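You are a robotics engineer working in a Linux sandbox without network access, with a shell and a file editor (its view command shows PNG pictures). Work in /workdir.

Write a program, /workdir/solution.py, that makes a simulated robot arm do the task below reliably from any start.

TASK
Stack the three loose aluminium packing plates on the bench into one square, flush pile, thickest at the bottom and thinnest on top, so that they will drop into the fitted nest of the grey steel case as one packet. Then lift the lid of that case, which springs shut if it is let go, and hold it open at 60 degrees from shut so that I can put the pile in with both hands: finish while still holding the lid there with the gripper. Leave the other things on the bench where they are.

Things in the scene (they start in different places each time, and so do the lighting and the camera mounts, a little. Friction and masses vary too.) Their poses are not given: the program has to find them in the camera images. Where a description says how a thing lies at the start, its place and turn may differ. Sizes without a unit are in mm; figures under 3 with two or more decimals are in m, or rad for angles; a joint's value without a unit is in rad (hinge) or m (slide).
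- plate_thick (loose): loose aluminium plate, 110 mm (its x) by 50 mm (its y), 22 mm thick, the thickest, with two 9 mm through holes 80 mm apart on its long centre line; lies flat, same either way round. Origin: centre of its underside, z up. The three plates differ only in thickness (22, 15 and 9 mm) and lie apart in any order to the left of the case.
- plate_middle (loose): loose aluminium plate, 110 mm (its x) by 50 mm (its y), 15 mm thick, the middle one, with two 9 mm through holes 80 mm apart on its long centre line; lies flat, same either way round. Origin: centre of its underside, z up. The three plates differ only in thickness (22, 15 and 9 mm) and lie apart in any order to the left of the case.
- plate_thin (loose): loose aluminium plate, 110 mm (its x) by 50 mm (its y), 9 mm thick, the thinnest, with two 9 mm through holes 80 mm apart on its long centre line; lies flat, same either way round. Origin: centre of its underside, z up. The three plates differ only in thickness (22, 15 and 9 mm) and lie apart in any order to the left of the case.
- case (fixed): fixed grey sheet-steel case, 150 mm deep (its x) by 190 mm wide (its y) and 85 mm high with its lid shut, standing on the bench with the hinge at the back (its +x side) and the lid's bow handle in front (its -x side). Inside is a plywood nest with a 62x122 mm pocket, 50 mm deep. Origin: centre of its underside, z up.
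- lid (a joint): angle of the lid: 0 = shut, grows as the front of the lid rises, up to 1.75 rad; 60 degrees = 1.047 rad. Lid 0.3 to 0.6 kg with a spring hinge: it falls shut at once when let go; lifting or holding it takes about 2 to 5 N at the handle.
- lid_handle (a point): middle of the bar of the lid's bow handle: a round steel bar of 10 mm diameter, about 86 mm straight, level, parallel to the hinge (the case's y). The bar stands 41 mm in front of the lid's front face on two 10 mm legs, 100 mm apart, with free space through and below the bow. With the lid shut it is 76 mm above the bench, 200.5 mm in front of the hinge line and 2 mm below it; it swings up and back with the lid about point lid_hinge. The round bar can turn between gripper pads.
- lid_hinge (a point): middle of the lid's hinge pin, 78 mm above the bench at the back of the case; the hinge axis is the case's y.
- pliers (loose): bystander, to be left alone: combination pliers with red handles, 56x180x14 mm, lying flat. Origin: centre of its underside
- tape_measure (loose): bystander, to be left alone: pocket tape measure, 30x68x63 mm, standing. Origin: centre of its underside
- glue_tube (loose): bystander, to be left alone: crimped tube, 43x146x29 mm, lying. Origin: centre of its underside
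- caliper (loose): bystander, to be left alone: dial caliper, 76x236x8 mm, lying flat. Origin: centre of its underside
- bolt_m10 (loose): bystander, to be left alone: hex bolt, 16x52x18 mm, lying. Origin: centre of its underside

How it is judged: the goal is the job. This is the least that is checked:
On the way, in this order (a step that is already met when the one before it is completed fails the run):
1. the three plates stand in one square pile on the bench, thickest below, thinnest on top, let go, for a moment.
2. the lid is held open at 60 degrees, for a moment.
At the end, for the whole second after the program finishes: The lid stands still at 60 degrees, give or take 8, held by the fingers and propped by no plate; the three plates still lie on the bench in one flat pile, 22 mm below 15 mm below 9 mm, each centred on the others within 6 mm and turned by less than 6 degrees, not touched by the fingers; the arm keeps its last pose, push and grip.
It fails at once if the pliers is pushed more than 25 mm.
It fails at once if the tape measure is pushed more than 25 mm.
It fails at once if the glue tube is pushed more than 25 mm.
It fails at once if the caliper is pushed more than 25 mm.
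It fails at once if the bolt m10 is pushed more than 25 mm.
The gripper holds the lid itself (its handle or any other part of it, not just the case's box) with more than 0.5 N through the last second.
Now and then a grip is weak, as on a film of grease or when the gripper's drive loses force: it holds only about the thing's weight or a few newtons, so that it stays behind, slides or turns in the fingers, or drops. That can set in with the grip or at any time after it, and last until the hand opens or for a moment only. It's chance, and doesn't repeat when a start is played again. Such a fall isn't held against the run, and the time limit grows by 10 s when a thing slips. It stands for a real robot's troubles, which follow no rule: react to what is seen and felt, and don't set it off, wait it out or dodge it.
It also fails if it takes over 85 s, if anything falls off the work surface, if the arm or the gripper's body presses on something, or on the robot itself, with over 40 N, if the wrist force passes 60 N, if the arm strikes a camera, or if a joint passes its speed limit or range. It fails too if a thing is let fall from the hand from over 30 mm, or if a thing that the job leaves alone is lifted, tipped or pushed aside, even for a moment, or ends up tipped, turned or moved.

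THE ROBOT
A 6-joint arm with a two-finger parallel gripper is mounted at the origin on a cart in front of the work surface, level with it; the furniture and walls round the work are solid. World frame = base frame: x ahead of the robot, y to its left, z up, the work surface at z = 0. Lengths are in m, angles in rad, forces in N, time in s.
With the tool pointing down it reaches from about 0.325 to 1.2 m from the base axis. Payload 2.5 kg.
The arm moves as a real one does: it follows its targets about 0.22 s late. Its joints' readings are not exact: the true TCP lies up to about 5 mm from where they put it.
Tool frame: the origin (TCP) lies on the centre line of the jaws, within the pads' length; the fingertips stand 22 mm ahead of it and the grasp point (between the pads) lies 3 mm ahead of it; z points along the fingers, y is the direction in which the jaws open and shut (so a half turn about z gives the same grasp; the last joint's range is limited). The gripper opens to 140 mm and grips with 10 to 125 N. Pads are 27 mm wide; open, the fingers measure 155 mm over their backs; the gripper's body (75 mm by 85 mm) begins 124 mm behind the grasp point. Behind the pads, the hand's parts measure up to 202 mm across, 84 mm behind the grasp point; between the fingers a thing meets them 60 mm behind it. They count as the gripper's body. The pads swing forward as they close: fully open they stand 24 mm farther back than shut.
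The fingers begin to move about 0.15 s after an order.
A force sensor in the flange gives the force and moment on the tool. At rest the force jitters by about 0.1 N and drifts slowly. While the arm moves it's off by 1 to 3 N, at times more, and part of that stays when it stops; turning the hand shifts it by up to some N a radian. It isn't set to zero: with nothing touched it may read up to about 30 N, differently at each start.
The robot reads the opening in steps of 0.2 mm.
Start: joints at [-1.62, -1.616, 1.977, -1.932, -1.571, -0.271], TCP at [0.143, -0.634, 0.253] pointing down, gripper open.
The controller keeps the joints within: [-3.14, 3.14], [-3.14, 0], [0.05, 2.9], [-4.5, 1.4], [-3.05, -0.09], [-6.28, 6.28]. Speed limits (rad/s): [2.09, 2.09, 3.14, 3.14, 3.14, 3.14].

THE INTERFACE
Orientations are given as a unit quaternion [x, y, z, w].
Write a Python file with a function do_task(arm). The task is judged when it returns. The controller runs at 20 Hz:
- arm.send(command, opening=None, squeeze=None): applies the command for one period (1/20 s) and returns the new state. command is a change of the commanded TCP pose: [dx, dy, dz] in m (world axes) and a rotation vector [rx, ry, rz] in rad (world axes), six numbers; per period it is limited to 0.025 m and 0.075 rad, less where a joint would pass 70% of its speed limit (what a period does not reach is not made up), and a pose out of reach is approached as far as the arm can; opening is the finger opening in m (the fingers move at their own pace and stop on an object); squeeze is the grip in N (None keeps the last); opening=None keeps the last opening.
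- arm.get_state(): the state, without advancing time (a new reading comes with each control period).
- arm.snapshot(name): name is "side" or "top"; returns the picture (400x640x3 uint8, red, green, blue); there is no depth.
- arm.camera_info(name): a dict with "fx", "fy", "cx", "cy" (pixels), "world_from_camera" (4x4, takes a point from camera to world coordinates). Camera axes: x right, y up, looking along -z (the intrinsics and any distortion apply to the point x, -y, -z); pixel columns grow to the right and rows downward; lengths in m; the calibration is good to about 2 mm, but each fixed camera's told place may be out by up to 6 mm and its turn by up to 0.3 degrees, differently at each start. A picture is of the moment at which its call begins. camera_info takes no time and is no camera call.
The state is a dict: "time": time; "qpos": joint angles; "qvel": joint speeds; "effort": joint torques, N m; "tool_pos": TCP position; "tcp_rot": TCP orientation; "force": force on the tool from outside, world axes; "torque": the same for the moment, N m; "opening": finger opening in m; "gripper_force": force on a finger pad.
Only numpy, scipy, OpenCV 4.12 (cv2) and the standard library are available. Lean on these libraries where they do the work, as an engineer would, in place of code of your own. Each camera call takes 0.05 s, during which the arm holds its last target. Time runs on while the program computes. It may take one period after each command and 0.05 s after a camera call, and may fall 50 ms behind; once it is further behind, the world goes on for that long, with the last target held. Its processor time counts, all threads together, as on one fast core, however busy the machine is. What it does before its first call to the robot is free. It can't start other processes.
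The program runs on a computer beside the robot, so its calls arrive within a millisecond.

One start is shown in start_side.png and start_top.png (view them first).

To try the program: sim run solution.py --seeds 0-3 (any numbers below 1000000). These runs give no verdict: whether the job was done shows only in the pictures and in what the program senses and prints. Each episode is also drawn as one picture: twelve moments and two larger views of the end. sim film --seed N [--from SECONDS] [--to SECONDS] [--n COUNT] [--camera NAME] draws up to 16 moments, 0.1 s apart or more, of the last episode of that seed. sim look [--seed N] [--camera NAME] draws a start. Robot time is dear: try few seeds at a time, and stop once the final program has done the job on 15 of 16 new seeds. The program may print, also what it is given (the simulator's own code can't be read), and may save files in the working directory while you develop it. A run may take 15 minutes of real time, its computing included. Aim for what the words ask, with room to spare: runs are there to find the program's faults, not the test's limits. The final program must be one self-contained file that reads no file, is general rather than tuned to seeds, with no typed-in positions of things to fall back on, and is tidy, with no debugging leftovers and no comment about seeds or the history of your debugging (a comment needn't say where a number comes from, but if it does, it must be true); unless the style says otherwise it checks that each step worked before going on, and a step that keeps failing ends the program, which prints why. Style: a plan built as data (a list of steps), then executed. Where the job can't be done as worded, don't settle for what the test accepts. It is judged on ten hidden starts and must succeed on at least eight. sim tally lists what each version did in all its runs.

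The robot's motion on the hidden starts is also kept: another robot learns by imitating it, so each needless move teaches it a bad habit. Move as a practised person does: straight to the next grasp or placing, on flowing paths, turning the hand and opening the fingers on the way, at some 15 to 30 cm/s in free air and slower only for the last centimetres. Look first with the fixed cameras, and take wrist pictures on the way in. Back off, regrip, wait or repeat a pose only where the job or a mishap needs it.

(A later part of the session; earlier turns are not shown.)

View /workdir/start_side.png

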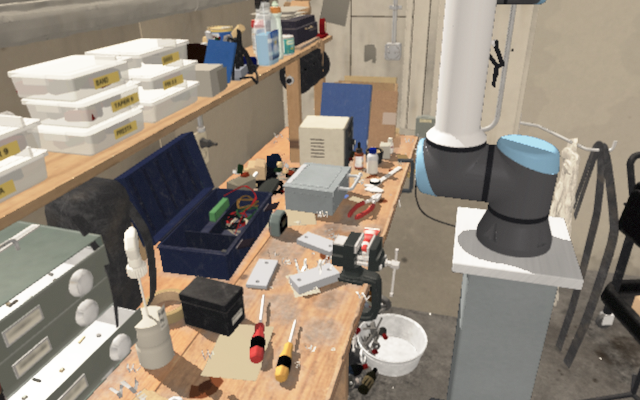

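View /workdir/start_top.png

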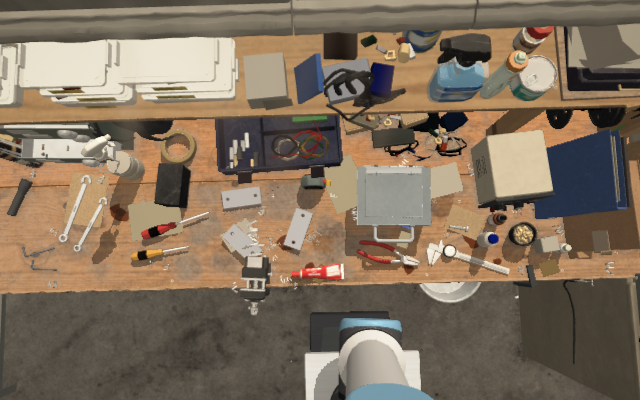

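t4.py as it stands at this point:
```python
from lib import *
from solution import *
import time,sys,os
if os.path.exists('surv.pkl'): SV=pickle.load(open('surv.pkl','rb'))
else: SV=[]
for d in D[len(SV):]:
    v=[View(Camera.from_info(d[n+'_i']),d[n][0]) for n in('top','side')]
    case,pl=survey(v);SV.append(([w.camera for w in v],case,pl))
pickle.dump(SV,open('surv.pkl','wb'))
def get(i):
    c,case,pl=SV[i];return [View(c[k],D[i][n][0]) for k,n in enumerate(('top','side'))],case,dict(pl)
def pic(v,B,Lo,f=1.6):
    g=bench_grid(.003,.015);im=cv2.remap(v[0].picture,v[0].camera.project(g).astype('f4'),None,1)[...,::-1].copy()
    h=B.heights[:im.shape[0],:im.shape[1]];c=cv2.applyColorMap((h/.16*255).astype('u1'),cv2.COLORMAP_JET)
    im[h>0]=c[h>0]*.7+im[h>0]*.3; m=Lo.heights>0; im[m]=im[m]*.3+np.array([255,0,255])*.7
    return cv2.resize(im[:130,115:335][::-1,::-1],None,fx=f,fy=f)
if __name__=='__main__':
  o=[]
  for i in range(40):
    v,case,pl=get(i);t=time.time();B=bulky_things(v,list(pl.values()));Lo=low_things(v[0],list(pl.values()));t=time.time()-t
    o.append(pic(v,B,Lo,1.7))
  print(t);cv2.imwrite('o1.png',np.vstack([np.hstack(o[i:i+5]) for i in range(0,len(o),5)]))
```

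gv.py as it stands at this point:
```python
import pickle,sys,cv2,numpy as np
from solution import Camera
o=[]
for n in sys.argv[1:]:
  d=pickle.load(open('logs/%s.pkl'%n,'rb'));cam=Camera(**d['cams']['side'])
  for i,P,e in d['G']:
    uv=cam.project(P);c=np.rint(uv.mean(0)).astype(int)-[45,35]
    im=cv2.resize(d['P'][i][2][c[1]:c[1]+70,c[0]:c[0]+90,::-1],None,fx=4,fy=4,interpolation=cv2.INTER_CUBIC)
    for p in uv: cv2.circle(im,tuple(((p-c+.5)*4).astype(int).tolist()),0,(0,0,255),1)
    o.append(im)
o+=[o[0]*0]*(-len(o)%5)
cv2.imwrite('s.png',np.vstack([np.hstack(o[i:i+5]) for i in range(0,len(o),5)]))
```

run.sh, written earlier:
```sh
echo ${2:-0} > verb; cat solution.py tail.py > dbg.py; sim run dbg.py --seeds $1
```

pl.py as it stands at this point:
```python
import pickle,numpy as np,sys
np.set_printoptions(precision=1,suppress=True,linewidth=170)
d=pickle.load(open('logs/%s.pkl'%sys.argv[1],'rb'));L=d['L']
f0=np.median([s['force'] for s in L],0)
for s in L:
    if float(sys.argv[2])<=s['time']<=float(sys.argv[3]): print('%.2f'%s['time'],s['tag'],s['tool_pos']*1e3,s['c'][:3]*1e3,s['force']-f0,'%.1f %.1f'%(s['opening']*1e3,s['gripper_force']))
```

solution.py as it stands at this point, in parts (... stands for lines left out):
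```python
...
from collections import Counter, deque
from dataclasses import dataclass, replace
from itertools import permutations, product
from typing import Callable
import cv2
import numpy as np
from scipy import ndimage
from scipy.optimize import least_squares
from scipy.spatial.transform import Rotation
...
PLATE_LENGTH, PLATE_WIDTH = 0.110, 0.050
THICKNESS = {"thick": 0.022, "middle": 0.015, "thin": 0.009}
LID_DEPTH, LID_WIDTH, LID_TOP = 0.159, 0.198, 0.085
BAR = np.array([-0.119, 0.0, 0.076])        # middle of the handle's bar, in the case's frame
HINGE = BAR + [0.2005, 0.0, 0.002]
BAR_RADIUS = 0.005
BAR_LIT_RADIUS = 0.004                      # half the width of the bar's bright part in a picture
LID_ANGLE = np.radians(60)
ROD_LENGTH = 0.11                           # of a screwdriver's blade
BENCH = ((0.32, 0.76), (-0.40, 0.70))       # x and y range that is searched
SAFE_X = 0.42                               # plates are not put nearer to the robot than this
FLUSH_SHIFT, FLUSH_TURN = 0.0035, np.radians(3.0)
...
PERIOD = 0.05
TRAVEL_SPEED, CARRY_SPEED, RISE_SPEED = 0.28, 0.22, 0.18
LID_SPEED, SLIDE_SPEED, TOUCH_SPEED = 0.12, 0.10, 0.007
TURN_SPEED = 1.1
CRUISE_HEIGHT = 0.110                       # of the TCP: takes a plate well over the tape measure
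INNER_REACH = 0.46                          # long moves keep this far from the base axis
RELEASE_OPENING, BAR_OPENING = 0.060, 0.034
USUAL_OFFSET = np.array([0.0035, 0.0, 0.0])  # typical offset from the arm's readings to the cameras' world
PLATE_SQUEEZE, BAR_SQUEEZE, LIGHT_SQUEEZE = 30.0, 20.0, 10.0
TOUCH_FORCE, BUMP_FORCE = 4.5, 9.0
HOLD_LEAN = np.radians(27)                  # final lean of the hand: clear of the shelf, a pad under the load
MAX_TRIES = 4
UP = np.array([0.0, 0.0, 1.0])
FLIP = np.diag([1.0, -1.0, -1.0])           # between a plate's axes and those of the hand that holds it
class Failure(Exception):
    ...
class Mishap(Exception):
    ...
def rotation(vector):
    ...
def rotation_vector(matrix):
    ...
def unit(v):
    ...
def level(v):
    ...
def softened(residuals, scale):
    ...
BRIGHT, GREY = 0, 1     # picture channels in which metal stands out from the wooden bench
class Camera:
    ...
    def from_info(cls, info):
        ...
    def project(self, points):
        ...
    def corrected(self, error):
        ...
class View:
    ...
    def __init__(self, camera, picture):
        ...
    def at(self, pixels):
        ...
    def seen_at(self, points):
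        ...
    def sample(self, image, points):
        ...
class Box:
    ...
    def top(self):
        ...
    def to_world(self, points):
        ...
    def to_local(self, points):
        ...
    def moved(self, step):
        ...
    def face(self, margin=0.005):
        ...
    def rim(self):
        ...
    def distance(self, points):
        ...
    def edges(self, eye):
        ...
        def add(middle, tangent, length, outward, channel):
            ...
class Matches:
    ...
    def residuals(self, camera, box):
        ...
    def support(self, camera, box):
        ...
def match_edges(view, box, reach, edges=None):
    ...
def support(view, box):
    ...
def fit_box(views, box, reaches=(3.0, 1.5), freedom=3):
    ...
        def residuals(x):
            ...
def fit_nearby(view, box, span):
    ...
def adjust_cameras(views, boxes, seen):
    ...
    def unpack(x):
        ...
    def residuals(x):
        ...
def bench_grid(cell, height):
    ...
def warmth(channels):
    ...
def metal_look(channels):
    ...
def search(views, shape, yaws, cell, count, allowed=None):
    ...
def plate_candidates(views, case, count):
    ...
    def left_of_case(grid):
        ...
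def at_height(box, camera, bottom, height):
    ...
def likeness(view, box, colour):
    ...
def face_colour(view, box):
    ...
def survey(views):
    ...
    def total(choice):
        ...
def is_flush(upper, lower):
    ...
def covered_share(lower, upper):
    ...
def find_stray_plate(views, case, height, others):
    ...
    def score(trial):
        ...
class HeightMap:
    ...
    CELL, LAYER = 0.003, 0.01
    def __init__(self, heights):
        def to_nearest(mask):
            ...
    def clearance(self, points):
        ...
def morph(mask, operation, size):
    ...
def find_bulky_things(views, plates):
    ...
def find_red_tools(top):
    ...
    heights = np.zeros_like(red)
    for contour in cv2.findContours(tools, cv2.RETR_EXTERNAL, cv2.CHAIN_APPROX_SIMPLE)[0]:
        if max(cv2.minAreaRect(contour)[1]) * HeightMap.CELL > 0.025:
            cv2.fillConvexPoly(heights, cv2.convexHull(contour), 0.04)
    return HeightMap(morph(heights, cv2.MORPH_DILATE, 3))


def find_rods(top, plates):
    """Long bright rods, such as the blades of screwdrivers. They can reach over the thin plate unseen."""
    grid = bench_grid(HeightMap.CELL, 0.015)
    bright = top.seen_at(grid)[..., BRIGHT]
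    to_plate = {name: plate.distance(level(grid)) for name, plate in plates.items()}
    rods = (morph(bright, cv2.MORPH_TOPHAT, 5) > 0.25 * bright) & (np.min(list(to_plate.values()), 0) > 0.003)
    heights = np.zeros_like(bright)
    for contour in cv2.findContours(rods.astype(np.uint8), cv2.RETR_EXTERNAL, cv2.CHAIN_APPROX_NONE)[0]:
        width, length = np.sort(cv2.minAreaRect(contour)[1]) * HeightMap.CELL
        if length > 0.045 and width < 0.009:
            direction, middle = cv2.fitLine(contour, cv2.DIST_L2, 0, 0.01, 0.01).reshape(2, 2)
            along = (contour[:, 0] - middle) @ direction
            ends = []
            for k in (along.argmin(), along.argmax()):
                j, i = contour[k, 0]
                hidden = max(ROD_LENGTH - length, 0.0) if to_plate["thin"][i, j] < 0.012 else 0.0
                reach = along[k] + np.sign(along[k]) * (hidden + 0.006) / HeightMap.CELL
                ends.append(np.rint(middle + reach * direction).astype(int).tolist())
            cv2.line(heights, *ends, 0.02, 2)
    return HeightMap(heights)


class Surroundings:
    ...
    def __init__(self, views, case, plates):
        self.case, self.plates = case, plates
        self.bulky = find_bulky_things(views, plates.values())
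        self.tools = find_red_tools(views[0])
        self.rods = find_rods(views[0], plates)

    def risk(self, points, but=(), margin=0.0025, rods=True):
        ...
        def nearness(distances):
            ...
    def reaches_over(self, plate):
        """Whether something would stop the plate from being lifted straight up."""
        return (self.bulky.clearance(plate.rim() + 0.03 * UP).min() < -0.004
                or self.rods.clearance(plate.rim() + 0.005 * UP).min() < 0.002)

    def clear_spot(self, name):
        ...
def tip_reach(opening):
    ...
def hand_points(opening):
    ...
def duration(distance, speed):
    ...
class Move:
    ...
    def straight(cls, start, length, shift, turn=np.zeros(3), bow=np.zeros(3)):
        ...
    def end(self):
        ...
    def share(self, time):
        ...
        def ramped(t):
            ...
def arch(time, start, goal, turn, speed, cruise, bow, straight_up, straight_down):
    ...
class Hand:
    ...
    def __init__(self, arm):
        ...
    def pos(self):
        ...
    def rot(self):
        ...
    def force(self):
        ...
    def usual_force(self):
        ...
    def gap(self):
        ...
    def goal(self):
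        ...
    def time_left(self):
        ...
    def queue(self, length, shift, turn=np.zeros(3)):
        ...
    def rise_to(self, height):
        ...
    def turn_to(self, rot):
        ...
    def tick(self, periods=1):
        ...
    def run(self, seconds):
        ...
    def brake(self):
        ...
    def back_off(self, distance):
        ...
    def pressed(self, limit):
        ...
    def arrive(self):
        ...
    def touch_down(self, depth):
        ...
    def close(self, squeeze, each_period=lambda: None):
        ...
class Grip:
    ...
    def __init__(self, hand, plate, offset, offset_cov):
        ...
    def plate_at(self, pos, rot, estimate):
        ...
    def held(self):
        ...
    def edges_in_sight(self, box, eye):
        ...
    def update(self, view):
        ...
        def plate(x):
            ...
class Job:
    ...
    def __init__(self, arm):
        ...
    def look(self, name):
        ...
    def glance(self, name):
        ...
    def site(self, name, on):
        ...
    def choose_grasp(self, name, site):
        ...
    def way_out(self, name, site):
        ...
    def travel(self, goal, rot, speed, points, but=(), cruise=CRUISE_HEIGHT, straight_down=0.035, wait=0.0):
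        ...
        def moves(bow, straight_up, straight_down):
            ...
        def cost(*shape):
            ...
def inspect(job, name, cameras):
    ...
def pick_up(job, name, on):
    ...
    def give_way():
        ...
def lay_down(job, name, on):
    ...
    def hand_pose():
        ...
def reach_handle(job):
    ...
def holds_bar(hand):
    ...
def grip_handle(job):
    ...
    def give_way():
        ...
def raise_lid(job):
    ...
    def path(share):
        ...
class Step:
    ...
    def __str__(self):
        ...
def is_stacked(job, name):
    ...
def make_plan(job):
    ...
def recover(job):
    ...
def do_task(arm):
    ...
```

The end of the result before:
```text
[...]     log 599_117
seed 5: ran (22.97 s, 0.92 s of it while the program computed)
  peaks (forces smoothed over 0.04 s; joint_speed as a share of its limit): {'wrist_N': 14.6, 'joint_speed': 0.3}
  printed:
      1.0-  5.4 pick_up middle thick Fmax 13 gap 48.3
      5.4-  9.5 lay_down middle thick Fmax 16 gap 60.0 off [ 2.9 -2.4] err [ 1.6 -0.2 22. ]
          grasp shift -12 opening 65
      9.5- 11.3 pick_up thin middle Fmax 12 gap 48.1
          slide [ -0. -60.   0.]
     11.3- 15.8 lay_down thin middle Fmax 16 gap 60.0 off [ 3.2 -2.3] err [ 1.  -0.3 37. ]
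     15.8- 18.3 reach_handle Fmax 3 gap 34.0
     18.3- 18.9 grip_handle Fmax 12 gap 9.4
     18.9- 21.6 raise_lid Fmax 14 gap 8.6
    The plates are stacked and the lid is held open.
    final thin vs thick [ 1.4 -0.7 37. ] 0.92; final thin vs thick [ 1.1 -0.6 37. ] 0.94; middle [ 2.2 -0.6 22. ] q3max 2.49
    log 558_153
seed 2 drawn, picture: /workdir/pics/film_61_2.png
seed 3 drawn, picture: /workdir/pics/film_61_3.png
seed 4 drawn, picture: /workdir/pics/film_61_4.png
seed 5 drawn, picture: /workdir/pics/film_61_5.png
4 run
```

```bash
cd /workdir; cat > t6.py <<'E'
from t4 import *
o=[]
for i in range(len(SV)):
    v,case,pl=get(i);r=find_rods(v[0],pl)
    g=bench_grid(.003,.015);im=v[0].sample(v[0].picture,g)[...,::-1].copy()
    k=r.clearance(level(g))<0;im[k]=im[k]*.5+np.array([255,0,255])*.5
    im=cv2.resize(im[15:105,235:330][::-1,::-1],None,fx=2.4,fy=2.4);cv2.putText(im,'%d %.0f'%(i,1e3*r.clearance(pl['thin'].rim()+.005*UP).min()),(5,20),0,.6,(255,255,255),2);o.append(im)
o+=[o[0]*0]*(-len(o)%8)
cv2.imwrite('o1.png',np.vstack([np.hstack(o[i:i+8]) for i in range(0,len(o),8)]))
E
python3 t6.py
```

View /workdir/o1.png

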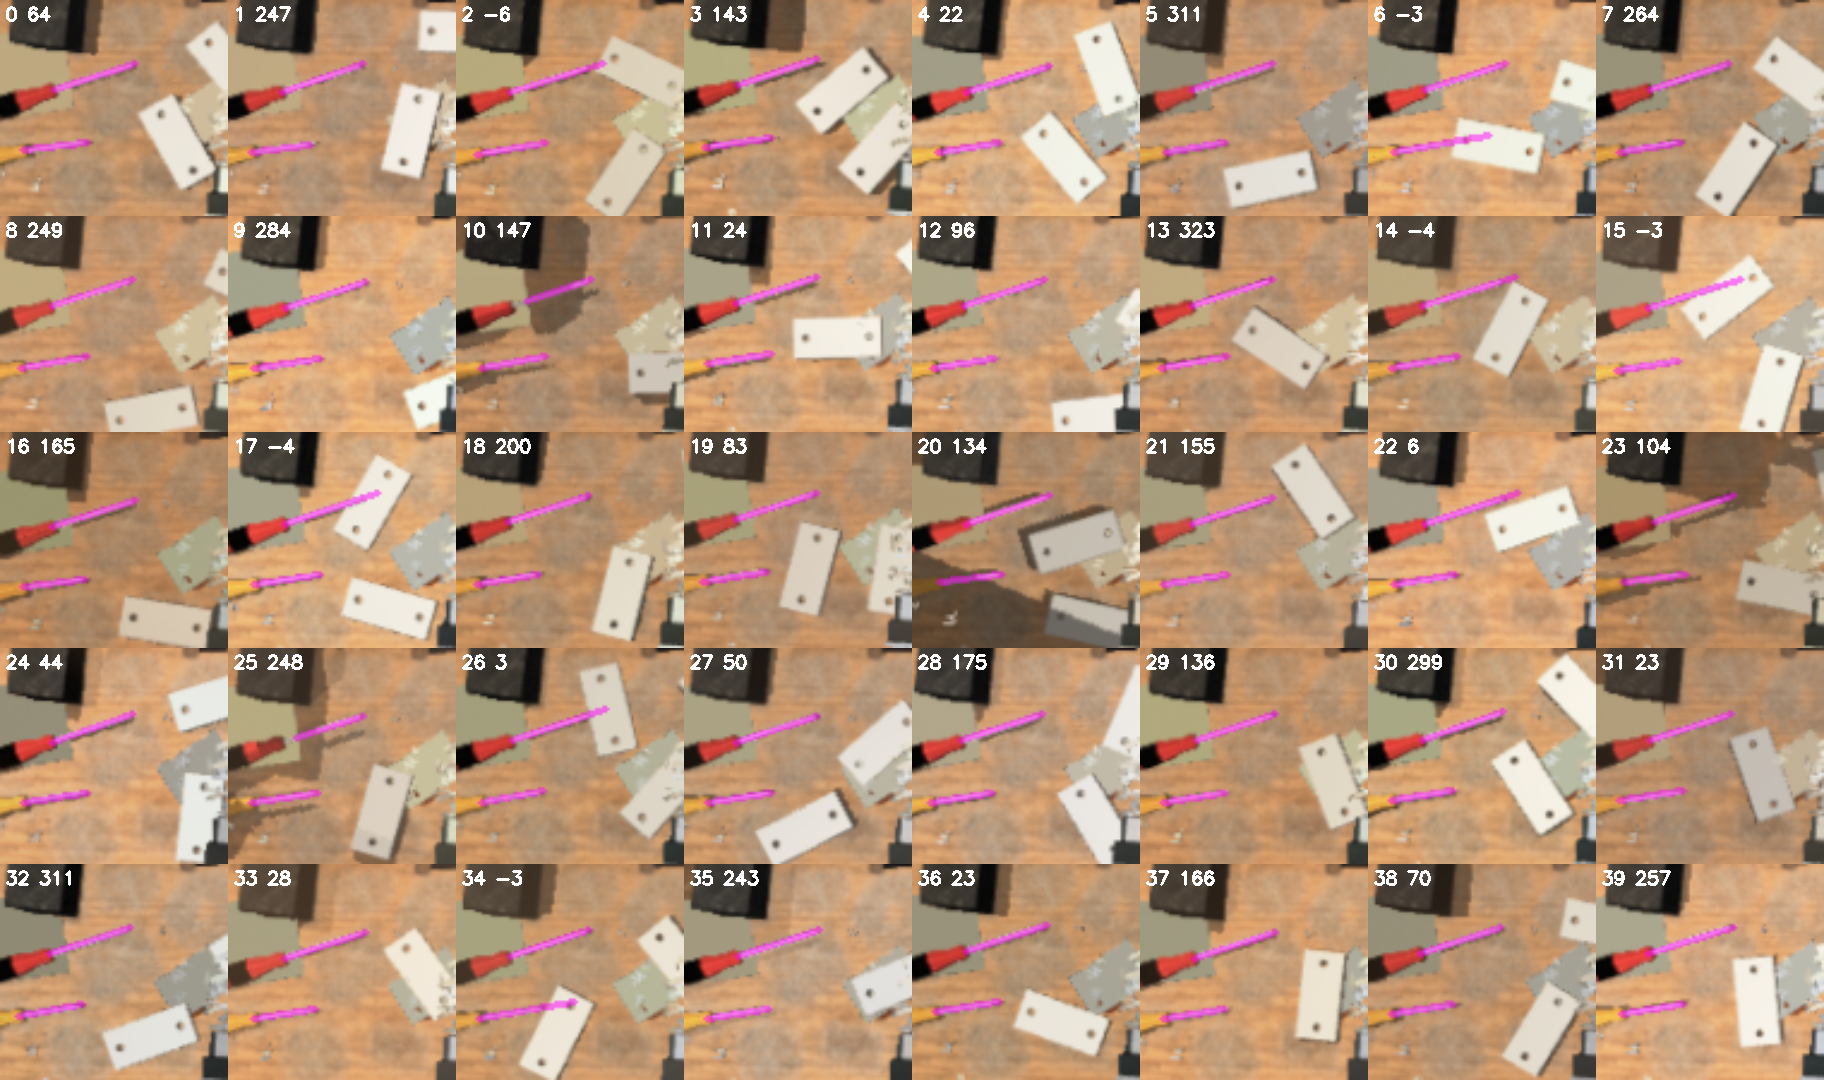

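```bash
cd /workdir; python3 - <<'E'
s=open('solution.py').read()
s=s.replace("self.rods.clearance(plate.rim() + 0.005 * UP).min() < 0.002","self.rods.clearance(plate.face(0.0) + 0.005 * UP).min() < 0.002")
s=s.replace("def find_rods(top, plates):","def find_rods(top, plates, tools):").replace("find_rods(views[0], plates)","find_rods(views[0], plates, self.tools)")
s=s.replace('''        if length > 0.045 and width < 0.009:
''','''        has_handle = tools.clearance(grid[contour[:, 0, 1], contour[:, 0, 0]]).min() < 0.006
        if length > (0.02 if has_handle else 0.045) and width < 0.009:
''')
open('solution.py','w').write(s)
E
OMP_NUM_THREADS=1 OPENBLAS_NUM_THREADS=1 python3 t5.py | grep slide; sh run.sh 15-26 | grep -v 'drawn\|printed\|reach_h\|are stacked'
```

```text
2 ['middle s32 w74 r0.01', 'thin s-0 w75 r0.00 slide24'] T 20.4 cpu 29
6 ['middle s-0 w74 r0.00', 'thin s-12 w75 r0.02 slide60'] T 19.1 cpu 29
9 ['middle s36 w74 r1.40 slide60', 'thin s-0 w75 r0.00'] T 19.6 cpu 29
12 ['middle s-0 w74 r0.00 slide108', 'thin s0 w75 r0.00'] T 21.0 cpu 29
14 ['middle s8 w68 r0.07', 'thin s4 w75 r0.00 slide24'] T 19.7 cpu 29
15 ['middle s-28 w68 r0.55', 'thin s-24 w75 r0.11 slide96'] T 21.7 cpu 29
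17 ['middle s0 w74 r0.00', 'thin s-20 w69 r1.24 slide60'] T 21.1 cpu 30
21 ['middle s-28 w74 r0.13 slide36', 'thin s-36 w75 r0.02'] T 18.7 cpu 29
24 ['middle s-8 w68 r0.09 slide48', 'thin s20 w75 r0.01'] T 19.5 cpu 29
26 ['middle s-12 w74 r0.03', 'thin s36 w75 r0.02 slide48'] T 19.2 cpu 30
28 ['thick s-0 w74 r0.00 slide48', 'middle s-0 w75 r0.00', 'thin s4 w76 r0.00'] T 22.3 cpu 36
31 ['middle s-4 w74 r0.02 slide60', 'thin s-0 w75 r0.00'] T 18.9 cpu 29
34 ['middle s0 w74 r0.00', 'thin s-24 w75 r0.02 slide60'] T 21.3 cpu 29
seed 15: ran (25.17 s, 0.67 s of it while the program computed)
  peaks (forces smoothed over 0.04 s; joint_speed as a share of its limit): {'wrist_N': 19.74, 'joint_speed': 0.33}
          grasp shift -28 opening 68
      0.8-  5.6 pick_up middle thick Fmax 14 gap 48.3
      5.6-  9.9 lay_down middle thick Fmax 15 gap 60.0 off [3.3 0.1] err [ 0.  0. 22.]
          grasp shift -24 opening 70
      9.9- 12.5 pick_up thin middle Fmax 34 gap 47.9
          slide [ 24.8 -92.7   0. ]
     12.5- 17.6 lay_down thin middle Fmax 12 gap 60.0 off [3.5 1.3] err [ 0.  0. 37.]
     20.5- 21.1 grip_handle Fmax 23 gap 9.4
     21.1- 23.8 raise_lid Fmax 13 gap 8.5
    final thin vs thick [ 0.2 -0.9 37. ] 0.96; final thin vs thick [-0.1 -1.1 37. ] 0.69; middle [ 0.  0. 22.] q3max 2.41
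    log 604_150
seed 16: ran (25.78 s, 0.78 s of it while the program computed)
  peaks (forces smoothed over 0.04 s; joint_speed as a share of its limit): {'wrist_N': 15.12, 'joint_speed': 0.3}
      0.6-  5.9 pick_up middle thick Fmax 9 gap 48.1
      5.9-  9.2 lay_down middle thick Fmax 10 gap 60.0 off [ 3.7 -1. ] err [-0.9  0.6 22. ]
          grasp shift -20 opening 67
      9.2- 12.2 pick_up thin middle Fmax 9 gap 48.1
          slide [ 15.5 -58.    0. ]
     12.2- 17.2 lay_down thin middle Fmax 12 gap 60.0 off [ 3.9 -2.8] err [-0.6  0.9 37. ]
    lay_down(thin, middle): the thin plate is not flush on the pile
     17.2- 19.6 recover Fmax 3 gap 60.0
     21.1- 21.7 grip_handle Fmax 13 gap 9.4
     21.7- 24.4 raise_lid Fmax 15 gap 8.6
    final thin vs thick [-2.2  0.3 37. ] 0.96; final thin vs thick [-1.6 -0.  37. ] 0.89; middle [-1.7  0.3 22. ] q3max 2.47
    log 575_130
seed 17: ran (23.37 s, 0.77 s of it while the program computed)
  peaks (forces smoothed over 0.04 s; joint_speed as a share of its limit): {'wrist_N': 15.73, 'joint_speed': 0.45}
      0.9-  5.8 pick_up middle thick Fmax 13 gap 48.3
      5.8-  9.7 lay_down middle thick Fmax 14 gap 60.0 off [-0.7  0.8] err [ 1.2  0.3 22. ]
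      9.7- 12.3 pick_up thin middle Fmax 21 gap 48.1
     12.3- 15.9 lay_down thin middle Fmax 14 gap 60.0 off [-0.9  0.5] err [ 1.1  0.4 37. ]
     18.7- 19.3 grip_handle Fmax 19 gap 9.4
     19.3- 22.0 raise_lid Fmax 13 gap 8.5
    final thin vs thick [ 0.8 -0.2 37. ] 0.97; final thin vs thick [ 0.9  0.1 37. ] 0.85; middle [ 1.2  0.2 22. ] q3max 2.51
    log 584_80
seed 18: ran (23.22 s, 0.78 s of it while the program computed)
  peaks (forces smoothed over 0.04 s; joint_speed as a share of its limit): {'wrist_N': 11.93, 'joint_speed': 0.53}
          grasp shift 16 opening 68
      0.9-  5.8 pick_up middle thick Fmax 8 gap 48.1
      5.8- 10.1 lay_down middle thick Fmax 13 gap 60.0 off [5.  3.3] err [ 0.  0. 22.]
          grasp shift 4 opening 67
     10.1- 12.3 pick_up thin middle Fmax 10 gap 47.9
     12.3- 15.6 lay_down thin middle Fmax 13 gap 60.0 off [3.8 3.1] err [ 0.2 -0.1 37. ]
     18.6- 19.2 grip_handle Fmax 8 gap 9.4
     19.2- 21.8 raise_lid Fmax 12 gap 8.6
    final thin vs thick [-0.7 -0.6 37. ] 0.94; final thin vs thick [-0.4 -0.8 37. ] 0.76; middle [ 0.5 -0.1 22. ] q3max 2.44
    log 612_155
seed 19: ran (69.73 s, 3.23 s of it while the program computed)
  peaks (forces smoothed over 0.04 s; joint_speed as a share of its limit): {'wrist_N': 13.14, 'joint_speed': 0.48}
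          grasp shift 36 opening 68
      0.9-  6.4 pick_up middle thick Fmax 14 gap 48.9
      6.4-  9.9 lay_down middle thick Fmax 14 gap 60.0 off [4.7 4.7] err [ 1.7 -0.9 22. ]
    lay_down(middle, thick): the middle plate is not flush on the pile
      9.9- 12.2 recover Fmax 3 gap 60.0
          grasp shift 36 opening 69
     12.2- 15.4 pick_up middle thick Fmax 17 gap 48.7
     15.4- 16.2 lay_down middle thick Fmax 14 gap 60.0 off [4.7 4.7] err [ 0.9 -3.1 22. ]
    lay_down(middle, thick): the middle plate is not flush on the pile
     16.2- 18.5 recover Fmax 3 gap 60.0
          grasp shift 36 opening 76
     18.5- 22.0 pick_up middle thick Fmax 13 gap 48.7
     22.0- 23.9 lay_down middle thick Fmax 13 gap 60.0 off [4.7 4.7] err [-1.  -1.2 22. ]
          grasp shift 24 opening 64
     23.9- 25.6 pick_up thin middle Fmax 3 gap 64.3
    pick_up(thin, middle): the middle plate is not flush on the pile
     25.6- 28.4 recover Fmax 4 gap 64.3
          grasp shift 36 opening 71
     28.4- 32.0 pick_up middle thick Fmax 31 gap 48.5
     32.0- 33.8 lay_down middle thick Fmax 12 gap 60.0 off [4.7 4.7] err [-1.  -1.2 22. ]
     33.8- 36.6 pick_up thin middle Fmax 17 gap 48.1
     36.6- 40.3 lay_down thin middle Fmax 14 gap 60.0 off [5.4 5.6] err [-0.5 -1.  37. ]
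     41.9- 43.5 recover Fmax 1 gap 60.0
          grasp shift 36 opening 77
     43.5- 46.8 pick_up thin middle Fmax 11 gap 48.1
     46.8- 48.9 lay_down thin middle Fmax 11 gap 60.0 off [5.4 5.6] err [ 0.3 -2.1 37. ]
     50.6- 52.3 recover Fmax 2 gap 60.0
          grasp shift 36 opening 78
     52.3- 55.5 pick_up thin middle Fmax 11 gap 48.1
     55.5- 57.7 lay_down thin middle Fmax 12 gap 60.0 off [5.4 5.6] err [ 0.7 -2.  37. ]
     59.5- 61.1 recover Fmax 2 gap 60.0
          grasp shift 36 opening 79
     61.1- 64.4 pick_up thin middle Fmax 10 gap 48.1
     64.4- 66.5 lay_down thin middle Fmax 11 gap 60.0 off [5.4 5.6] err [ 0.1 -2.1 37. ]
    final thin vs thick [-1.3 -3.  37. ] 0.84; final thin vs thick [-0.5 -2.7 37. ] 0.91; middle [-0.9 -2.1 22. ] q3max 2.40
    log 625_92
seed 20: ran (22.86 s, 0.81 s of it while the program computed)
  peaks (forces smoothed over 0.04 s; joint_speed as a share of its limit): {'wrist_N': 14.24, 'joint_speed': 0.34}
      0.9-  6.4 pick_up middle thick Fmax 12 gap 48.1
      6.4-  9.6 lay_down middle thick Fmax 12 gap 60.0 off [ 5.3 -1.3] err [-0.8 -0.1 22. ]
      9.6- 12.0 pick_up thin middle Fmax 35 gap 48.1
     12.0- 15.3 lay_down thin middle Fmax 11 gap 60.0 off [ 5.3 -3. ] err [ 0.8 -0.2 37. ]
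     18.3- 18.8 grip_handle Fmax 7 gap 9.4
     18.8- 21.5 raise_lid Fmax 14 gap 8.5
    final thin vs thick [ 1. -0. 37.] 0.64; final thin vs thick [ 2.1  3.  37. ] 0.36; middle [-0.2  0.2 22. ] q3max 2.44
    log 588_176
seed 21: ran (22.37 s, 0.82 s of it while the program computed)
  peaks (forces smoothed over 0.04 s; joint_speed as a share of its limit): {'wrist_N': 13.65, 'joint_speed': 0.45}
          grasp shift -28 opening 74
      0.9-  5.9 pick_up middle thick Fmax 11 gap 48.3
          slide [ 25.5 -25.5   0. ]
      5.9- 10.3 lay_down middle thick Fmax 11 gap 60.0 off [2.3 0.9] err [-0.   1.2 22. ]
          grasp shift -32 opening 66
     10.3- 12.1 pick_up thin middle Fmax 12 gap 48.1
     12.1- 15.1 lay_down thin middle Fmax 12 gap 60.0 off [2.4 1. ] err [ 0.5  1.7 37. ]
     17.8- 18.3 grip_handle Fmax 5 gap 9.4
     18.3- 21.0 raise_lid Fmax 13 gap 8.6
    final thin vs thick [ 1.5  1.6 37. ] 0.91; final thin vs thick [ 0.7  1.4 37. ] 0.93; middle [ 0.1  0.9 22. ] q3max 2.53
    log 538_131
seed 22: ran (22.85 s, 0.8 s of it while the program computed)
  peaks (forces smoothed over 0.04 s; joint_speed as a share of its limit): {'wrist_N': 18.91, 'joint_speed': 0.5}
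          grasp shift 8 opening 74
      0.9-  5.8 pick_up middle thick Fmax 13 gap 48.3
      5.8-  8.7 lay_down middle thick Fmax 15 gap 60.0 off [ 2.6 -3. ] err [ 0.4 -0.2 22. ]
          grasp shift -24 opening 71
      8.7- 11.3 pick_up thin middle Fmax 21 gap 47.9
     11.3- 15.7 lay_down thin middle Fmax 13 gap 60.0 off [ 2.5 -3.7] err [-0.   0.1 37. ]
     18.1- 18.8 grip_handle Fmax 26 gap 9.4
     18.8- 21.4 raise_lid Fmax 13 gap 8.5
    final thin vs thick [-0.3 -0.1 37. ] 0.91; final thin vs thick [-0.3 -0.3 37. ] 0.89; middle [ 0.2 -0.7 22. ] q3max 2.50
    log 554_114
seed 23: ran (22.02 s, 0.82 s of it while the program computed)
  peaks (forces smoothed over 0.04 s; joint_speed as a share of its limit): {'wrist_N': 16.15, 'joint_speed': 0.47}
      0.9-  5.5 pick_up middle thick Fmax 11 gap 48.3
      5.5-  9.0 lay_down middle thick Fmax 13 gap 60.0 off [ 3.5 -2.7] err [ 0.  0. 22.]
      9.0- 11.3 pick_up thin middle Fmax 11 gap 47.9
     11.3- 14.6 lay_down thin middle Fmax 13 gap 60.0 off [ 3.6 -2.2] err [ 0.  0. 37.]
     17.4- 18.0 grip_handle Fmax 20 gap 9.6
     18.0- 20.6 raise_lid Fmax 13 gap 8.6
    final thin vs thick [ 0.9 -0.6 37. ] 0.80; final thin vs thick [ 0.9 -0.6 37. ] 0.54; middle [ 0.  0. 22.] q3max 2.46
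    log 599_112
seed 24: ran (22.69 s, 0.84 s of it while the program computed)
  peaks (forces smoothed over 0.04 s; joint_speed as a share of its limit): {'wrist_N': 12.23, 'joint_speed': 0.31}
          grasp shift -20 opening 74
      0.9-  6.1 pick_up middle thick Fmax 9 gap 48.3
          slide [ 0. 48.  0.]
      6.1- 10.6 lay_down middle thick Fmax 11 gap 60.0 off [1.2 3.1] err [-0.9  0.3 22. ]
          grasp shift 16 opening 66
     10.6- 12.5 pick_up thin middle Fmax 10 gap 47.9
     12.5- 15.6 lay_down thin middle Fmax 10 gap 60.0 off [0.9 3.1] err [-1.3  0.1 37. ]
     18.0- 18.6 grip_handle Fmax 9 gap 9.4
     18.6- 21.3 raise_lid Fmax 13 gap 8.6
    final thin vs thick [-1.7  0.2 37. ] 0.95; final thin vs thick [-2.1 -0.2 37. ] 0.79; middle [-1.1  0.2 22. ] q3max 2.51
    log 551_116
seed 25: ran (23.18 s, 0.78 s of it while the program computed)
  peaks (forces smoothed over 0.04 s; joint_speed as a share of its limit): {'wrist_N': 15.61, 'joint_speed': 0.45}
      0.9-  6.3 pick_up middle thick Fmax 11 gap 48.1
      6.3-  9.5 lay_down middle thick Fmax 12 gap 60.0 off [3.5 1.7] err [-0.1  0.5 22. ]
      9.5- 11.9 pick_up thin middle Fmax 18 gap 48.1
     11.9- 16.0 lay_down thin middle Fmax 17 gap 60.0 off [0.8 0.9] err [-0.2 -0.3 37. ]
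     18.5- 19.1 grip_handle Fmax 13 gap 9.4
     19.1- 21.8 raise_lid Fmax 14 gap 8.6
    final thin vs thick [-1.   0.9 37. ] 0.96; final thin vs thick [-0.7 -0.1 37. ] 0.93; middle [-0.6  0.8 22. ] q3max 2.60
    log 561_129
seed 26: ran (22.52 s, 0.82 s of it while the program computed)
  peaks (forces smoothed over 0.04 s; joint_speed as a share of its limit): {'wrist_N': 20.06, 'joint_speed': 0.32}
      0.9-  5.8 pick_up middle thick Fmax 10 gap 48.3
      5.8-  9.7 lay_down middle thick Fmax 14 gap 60.0 off [ 3.4 -2.8] err [ 1.  -0.3 22. ]
      9.7- 11.5 pick_up thin middle Fmax 9 gap 47.9
     11.5- 14.5 lay_down thin middle Fmax 14 gap 60.0 off [ 3.6 -1.4] err [ 1.8  0.3 37. ]
     17.5- 18.5 grip_handle Fmax 20 gap 9.6
     18.5- 21.1 raise_lid Fmax 15 gap 8.5
    final thin vs thick [ 0.7  0.  37. ] 0.96; final thin vs thick [ 1.7  0.4 37. ] 0.89; middle [ 0.9 -0.3 22. ] q3max 2.52
    log 538_107
12 run
```

```bash
cd /workdir; python3 pl.py 588_176 11.6 12.2;python3 pl.py 604_150 12.1 12.7; python3 pl.py 554_114 18.3 18.9; python3 gv.py 625_92; cat > ev.py <<'E'
import pickle,sys,cv2,numpy as np
from solution import *
o=[]
for a in sys.argv[1:]:
  n,*ts=a.split(',')
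  d=pickle.load(open('logs/%s.pkl'%n,'rb'));pl={k:Box(**v) for k,v in d['plates'].items()}
  print({k:(b.pos.round(4),np.degrees(rotation_vector(b.rot@pl['thick'].rot.T)).round(1)) for k,b in pl.items()})
  for t in ts or [99]:
   for c in('top','side'):
    cam=Camera(**d['cams'][c]);p=min((p for p in d['P'][::-1] if p[0]==c),key=lambda p:abs(p[1]['time']-float(t)))
    uv=cam.project(pl['thick'].pos+.02*UP);k=np.rint(uv).astype(int)-[32,27]
    im=cv2.resize(p[2][k[1]:k[1]+54,k[0]:k[0]+64,::-1],None,fx=5,fy=5,interpolation=cv2.INTER_CUBIC)
    if ts:
      b=pl['thick']
      for q in cam.project(b.to_world(b.edges(cam.pos)[:,:3])): cv2.circle(im,tuple(((q-k+.5)*5).astype(int).tolist()),0,(0,0,255),1)
    cv2.putText(im,n+' %.1f'%p[1]['time'],(5,15),0,.5,(255,255,255));o.append(im)
o+=[o[0]*0]*(-len(o)%6)
cv2.imwrite('o1.png',np.vstack([np.hstack(o[i:i+6]) for i in range(0,len(o),6)]))
E
python3 ev.py 625_92,0,12.2,18.5,28.4,43.5,99 575_130,0,17.2,99
```

View /workdir/o1.png

View /workdir/s.png

```text
11.61 pick_up [526.2 169.4  27.6] [0. 0. 0.] [ 3.1 -0.8 -0. ] 69.9 0.0
11.66 pick_up [526.2 169.4  26. ] [0. 0. 0.] [ 3.1 -0.3  0.6] 69.9 0.0
11.71 pick_up [526.2 169.3  24.9] [0. 0. 0.] [ 3.3 -0.7  0.3] 69.9 0.0
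11.76 pick_up [526.3 169.3  24.2] [0. 0. 0.] [ 3.  -0.8  0.2] 69.9 0.0
11.81 pick_up [526.3 169.3  23.7] [0. 0. 0.] [ 2.6 -0.3 -0. ] 69.9 0.0
11.86 pick_up [526.3 169.3  23.4] [0. 0. 0.] [ 2.6 -0.3  0. ] 60.0 0.0
11.91 pick_up [526.3 169.3  23.3] [0. 0. 0.] [-7.8 -1.9 33.9] 48.3 27.5
11.96 pick_up [526.8 169.2  23.5] [0.  0.  0.8] [ 0.6 -1.2  9.3] 48.1 30.0
12.01 pick_up [526.8 169.2  23.5] [0. 0. 0.] [ 1.2 -1.   7.5] 48.1 29.9
12.06 lay_down [526.7 169.3  23.6] [0.  0.  0.1] [ 2.4 -0.9  2.2] 47.9 29.5
12.11 lay_down [526.6 169.3  23.6] [0.  0.  0.8] [ 2.8 -0.8  0.4] 47.9 29.7
12.16 lay_down [526.4 169.3  23.6] [0. 0. 2.] [ 2.7 -0.9 -1.2] 47.9 29.8
12.12 pick_up [543.9 406.4  25. ] [0. 0. 0.] [0.3 0.2 0.6] 70.3 0.0
12.17 pick_up [543.9 406.4  24.3] [0. 0. 0.] [ 0.2 -0.3  0.5] 70.3 0.0
12.22 pick_up [543.9 406.4  23.8] [0. 0. 0.] [ 0.2 -0.3  1.5] 70.3 0.0
12.27 pick_up [543.9 406.4  23.5] [0. 0. 0.] [0.7 0.1 1. ] 60.3 0.0
12.32 pick_up [543.9 406.4  23.3] [0. 0. 0.] [-3.8 -0.8 34.3] 48.5 23.9
12.37 pick_up [544.3 406.6  23.5] [0.  0.  0.8] [-1.2 -0.5  8.7] 47.9 30.4
12.42 pick_up [544.3 406.6  23.5] [0. 0. 0.] [-1.2 -0.7  7.6] 47.9 30.4
12.47 pick_up [544.2 406.6  23.6] [0. 0. 0.] [1.2 0.4 2.8] 47.9 30.0
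12.52 lay_down [544.2 406.5  23.6] [ 0.  -0.1  0. ] [0.9 0.2 1.5] 47.9 29.9
12.57 lay_down [544.1 406.5  23.6] [ 0.1 -0.4  0. ] [1.  0.1 1.1] 47.9 29.8
12.62 lay_down [544.  406.4  23.7] [ 0.3 -1.1  0. ] [0.6 0.3 0.8] 47.9 29.8
12.67 lay_down [544.  406.2  23.7] [ 0.5 -1.9  0. ] [0.7 0.6 0.2] 47.9 29.8
18.30 grip_handle [ 431.9 -112.9   78. ] [0. 0. 0.] [0.6 1.7 0.5] 34.0 0.0
18.35 grip_handle [ 432.  -112.9   77.2] [0. 0. 0.] [0.7 1.2 0.8] 34.0 0.0
18.40 grip_handle [ 432.  -112.9   76.8] [0. 0. 0.] [0.8 1.2 0.6] 34.0 0.0
18.45 grip_handle [ 432.  -112.9   76.5] [0. 0. 0.] [0.6 1.  1.3] 24.1 0.0
18.50 grip_handle [ 432.1 -112.9   76.3] [0. 0. 0.] [25.8  2.3 -2.6] 12.4 12.1
18.55 grip_handle [ 433.3 -113.1   76.9] [ 1.4  0.  -0. ] [21.4  5.9 -1.4] 10.2 9.9
18.60 grip_handle [ 433.6 -113.    77. ] [ 1.  0. -0.] [18.9  5.9 -1.5] 9.6 9.7
18.65 grip_handle [ 433.8 -113.    76.8] [ 0.2  0.  -0. ] [14.9  4.8 -2. ] 9.6 9.7
18.70 grip_handle [ 433.9 -112.9   76.6] [-0. -0.  0.] [ 9.9  3.8 -0.5] 9.6 9.7
18.75 grip_handle [ 434.1 -112.9   76.4] [-0.1 -0.   0. ] [6.  3.2 0.6] 9.6 9.7
18.80 grip_handle [ 434.2 -112.9   76.3] [-0.1 -0.   0. ] [2.7 2.5 1.4] 9.4 9.8
18.85 raise_lid [ 434.2 -112.9   76.2] [0.  0.  0.1] [0.8 2.2 2.2] 8.6 26.7
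18.90 raise_lid [ 434.2 -112.9   76.1] [-0.  -0.   0.5] [-0.2  1.8  2.7] 8.6 26.7
{'thick': (array([0.5445, 0.1504, 0.    ]), array([0., 0., 0.])), 'middle': (array([0.5464, 0.1492, 0.022 ]), array([ 0. ,  0. , -2.8])), 'thin': (array([0.5471, 0.1489, 0.037 ]), array([ 0. ,  0. , -3.2]))}
{'thick': (array([0.542 , 0.1956, 0.    ]), array([0., 0., 0.])), 'middle': (array([0.5415, 0.1939, 0.022 ]), array([ 0. ,  0. , -0.2])), 'thin': (array([0.5417, 0.1936, 0.037 ]), array([ 0.,  0., -1.]))}
```

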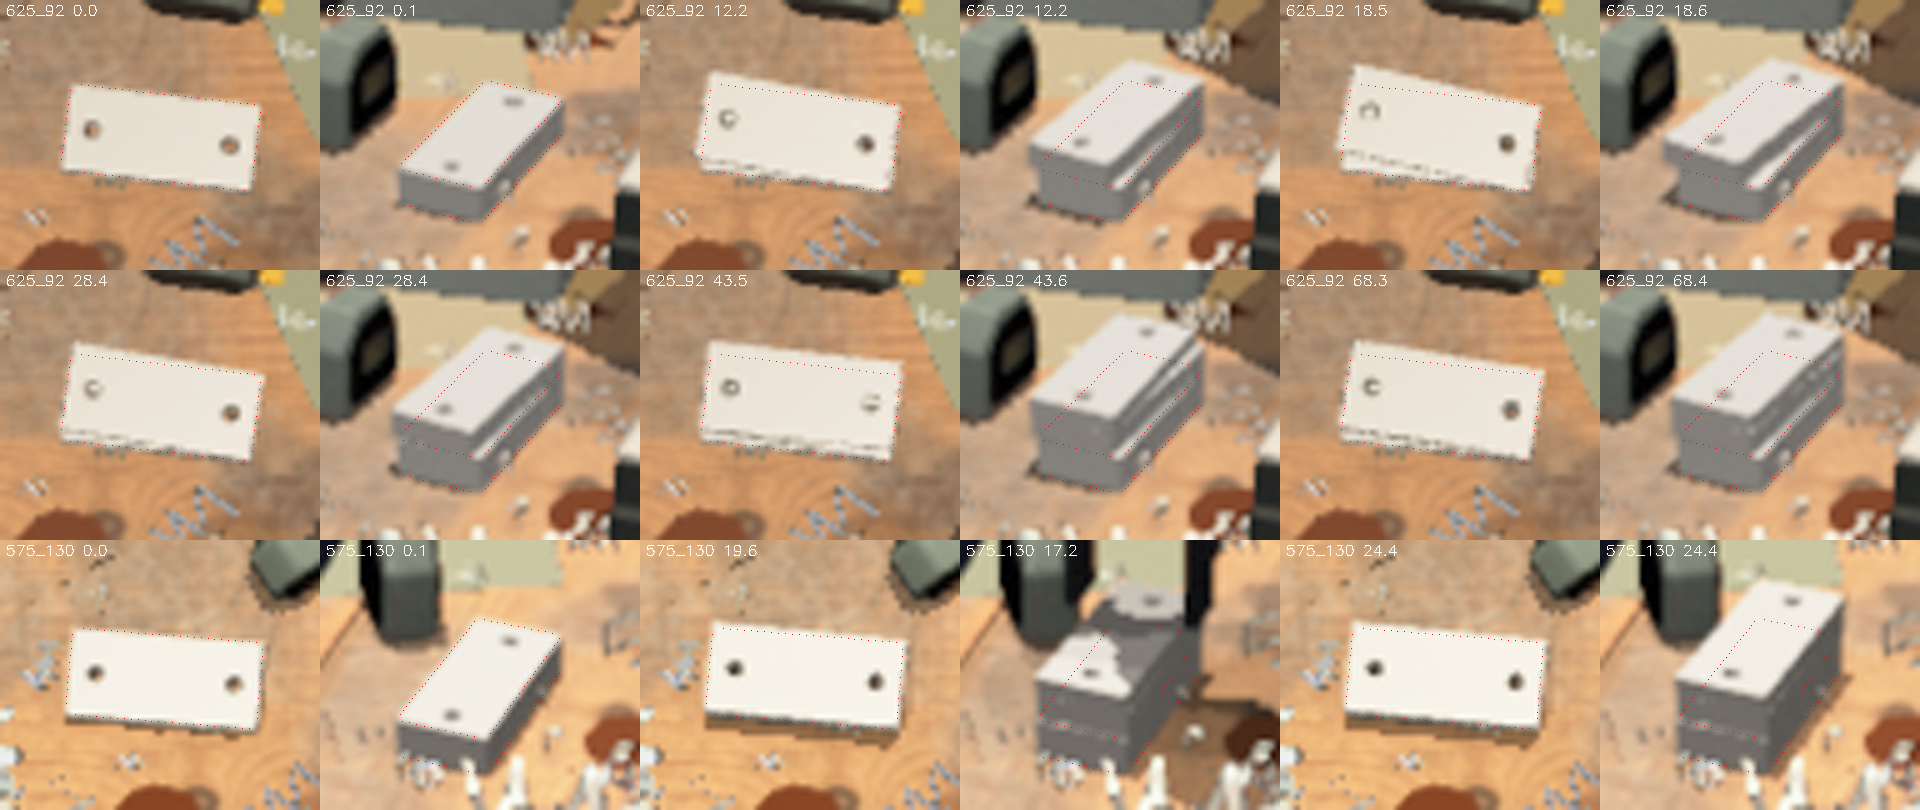

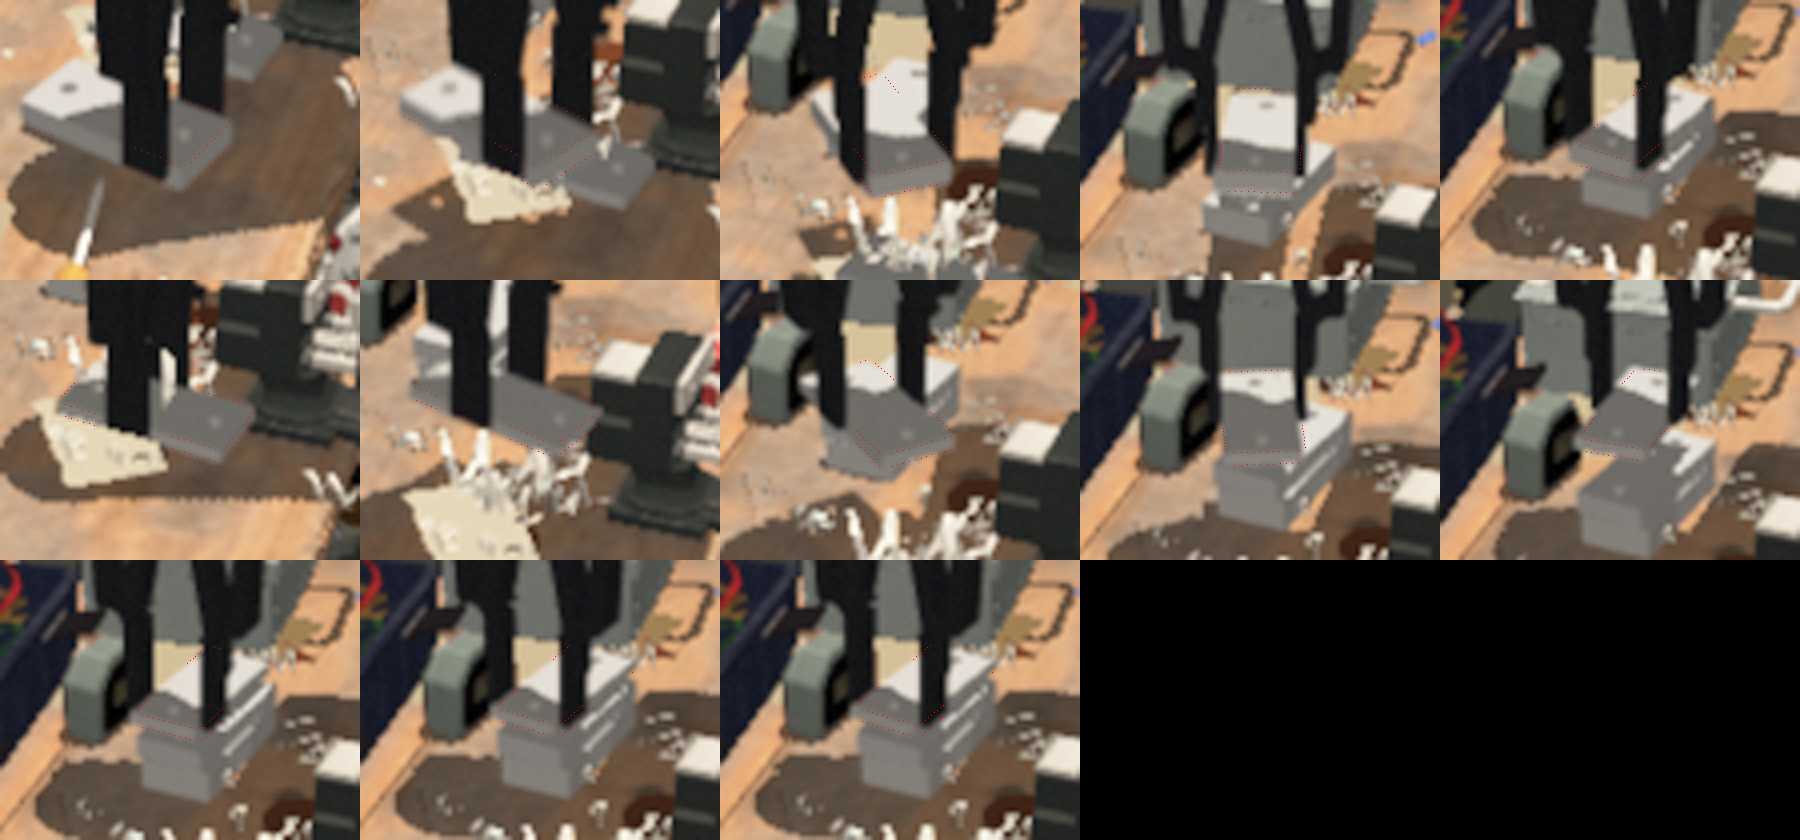

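```bash
cd /workdir; cat > dr.py <<'E'
import pickle,numpy as np,glob,sys
from scipy.spatial.transform import Rotation as R
np.set_printoptions(precision=1,suppress=True,linewidth=170)
for f in sys.argv[1:]:
    L=pickle.load(open(f,'rb'))['L'];p=L[0]['tool_pos'].copy();r=R.from_quat(L[0]['tcp_rot']);o=[]
    for i,s in enumerate(L):
        p=p+s['c'][:3];r=R.from_rotvec(s['c'][3:])*r
        if s['tag']=='lay_down' and s['opening']>.059 and L[i-1]['opening']<=.059: o.append('%s %.1f'%((s['tool_pos']-p)*1e3,np.degrees((R.from_quat(s['tcp_rot'])*r.inv()).as_rotvec()[2])))
    print(f,o[:3])
E
python3 dr.py logs/*.pkl
```

```text
logs/538_107.pkl ['[ 0.   0.  -0.3] -0.0', '[ 0.   0.  -0.3] -0.0']
logs/538_131.pkl ['[ 0.1  0.  -0.3] 0.0', '[ 0.   0.  -0.3] -0.0']
logs/551_116.pkl ['[ 0.1  0.  -0.3] -0.0', '[ 0.   0.  -0.3] -0.0']
logs/554_114.pkl ['[ 0.   0.  -0.3] 0.0', '[ 0.   0.  -0.3] 0.0']
logs/556_143.pkl ['[ 0.   0.  -0.3] 0.0', '[ 0.   0.  -0.3] 0.0']
logs/558_153.pkl ['[ 0.   0.  -0.3] -0.0', '[ 0.   0.  -0.3] -0.0']
logs/561_129.pkl ['[ 0.   0.  -0.3] 0.0', '[ 0.   0.  -0.3] 0.0']
logs/568_204.pkl ['[ 0.   0.  -0.3] -0.0', '[ 0.   0.  -0.3] -0.0']
logs/575_130.pkl ['[ 0.1  0.  -0.3] 0.0', '[ 0.   0.  -0.3] -0.0']
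logs/579_124.pkl []
logs/582_161.pkl []
logs/584_80.pkl ['[ 0.   0.  -0.3] -0.0', '[ 0.   0.  -0.3] -0.0']
logs/587_100.pkl []
logs/588_136.pkl []
logs/588_176.pkl ['[ 0.   0.  -0.3] 0.0', '[ 0.   0.  -0.3] -0.0']
logs/591_128.pkl []
logs/598_102.pkl []
logs/599_112.pkl ['[ 0.1  0.  -0.3] 0.0', '[ 0.   0.  -0.3] 0.0']
logs/599_117.pkl ['[-0.   0.  -0.4] 0.0', '[ 0.   0.  -0.3] 0.0']
logs/604_150.pkl ['[ 0.   0.  -0.3] -0.0', '[ 0.   0.  -0.3] -0.0']
logs/605_166.pkl []
logs/612_155.pkl ['[ 0.  -0.  -0.3] -0.0', '[ 0.   0.  -0.3] -0.0']
logs/615_157.pkl []
logs/625_92.pkl ['[ 0.1  0.  -0.3] 0.0', '[-0.2  0.  -0. ] -0.1', '[ 0.1 -0.  -0.3] -0.0']
```

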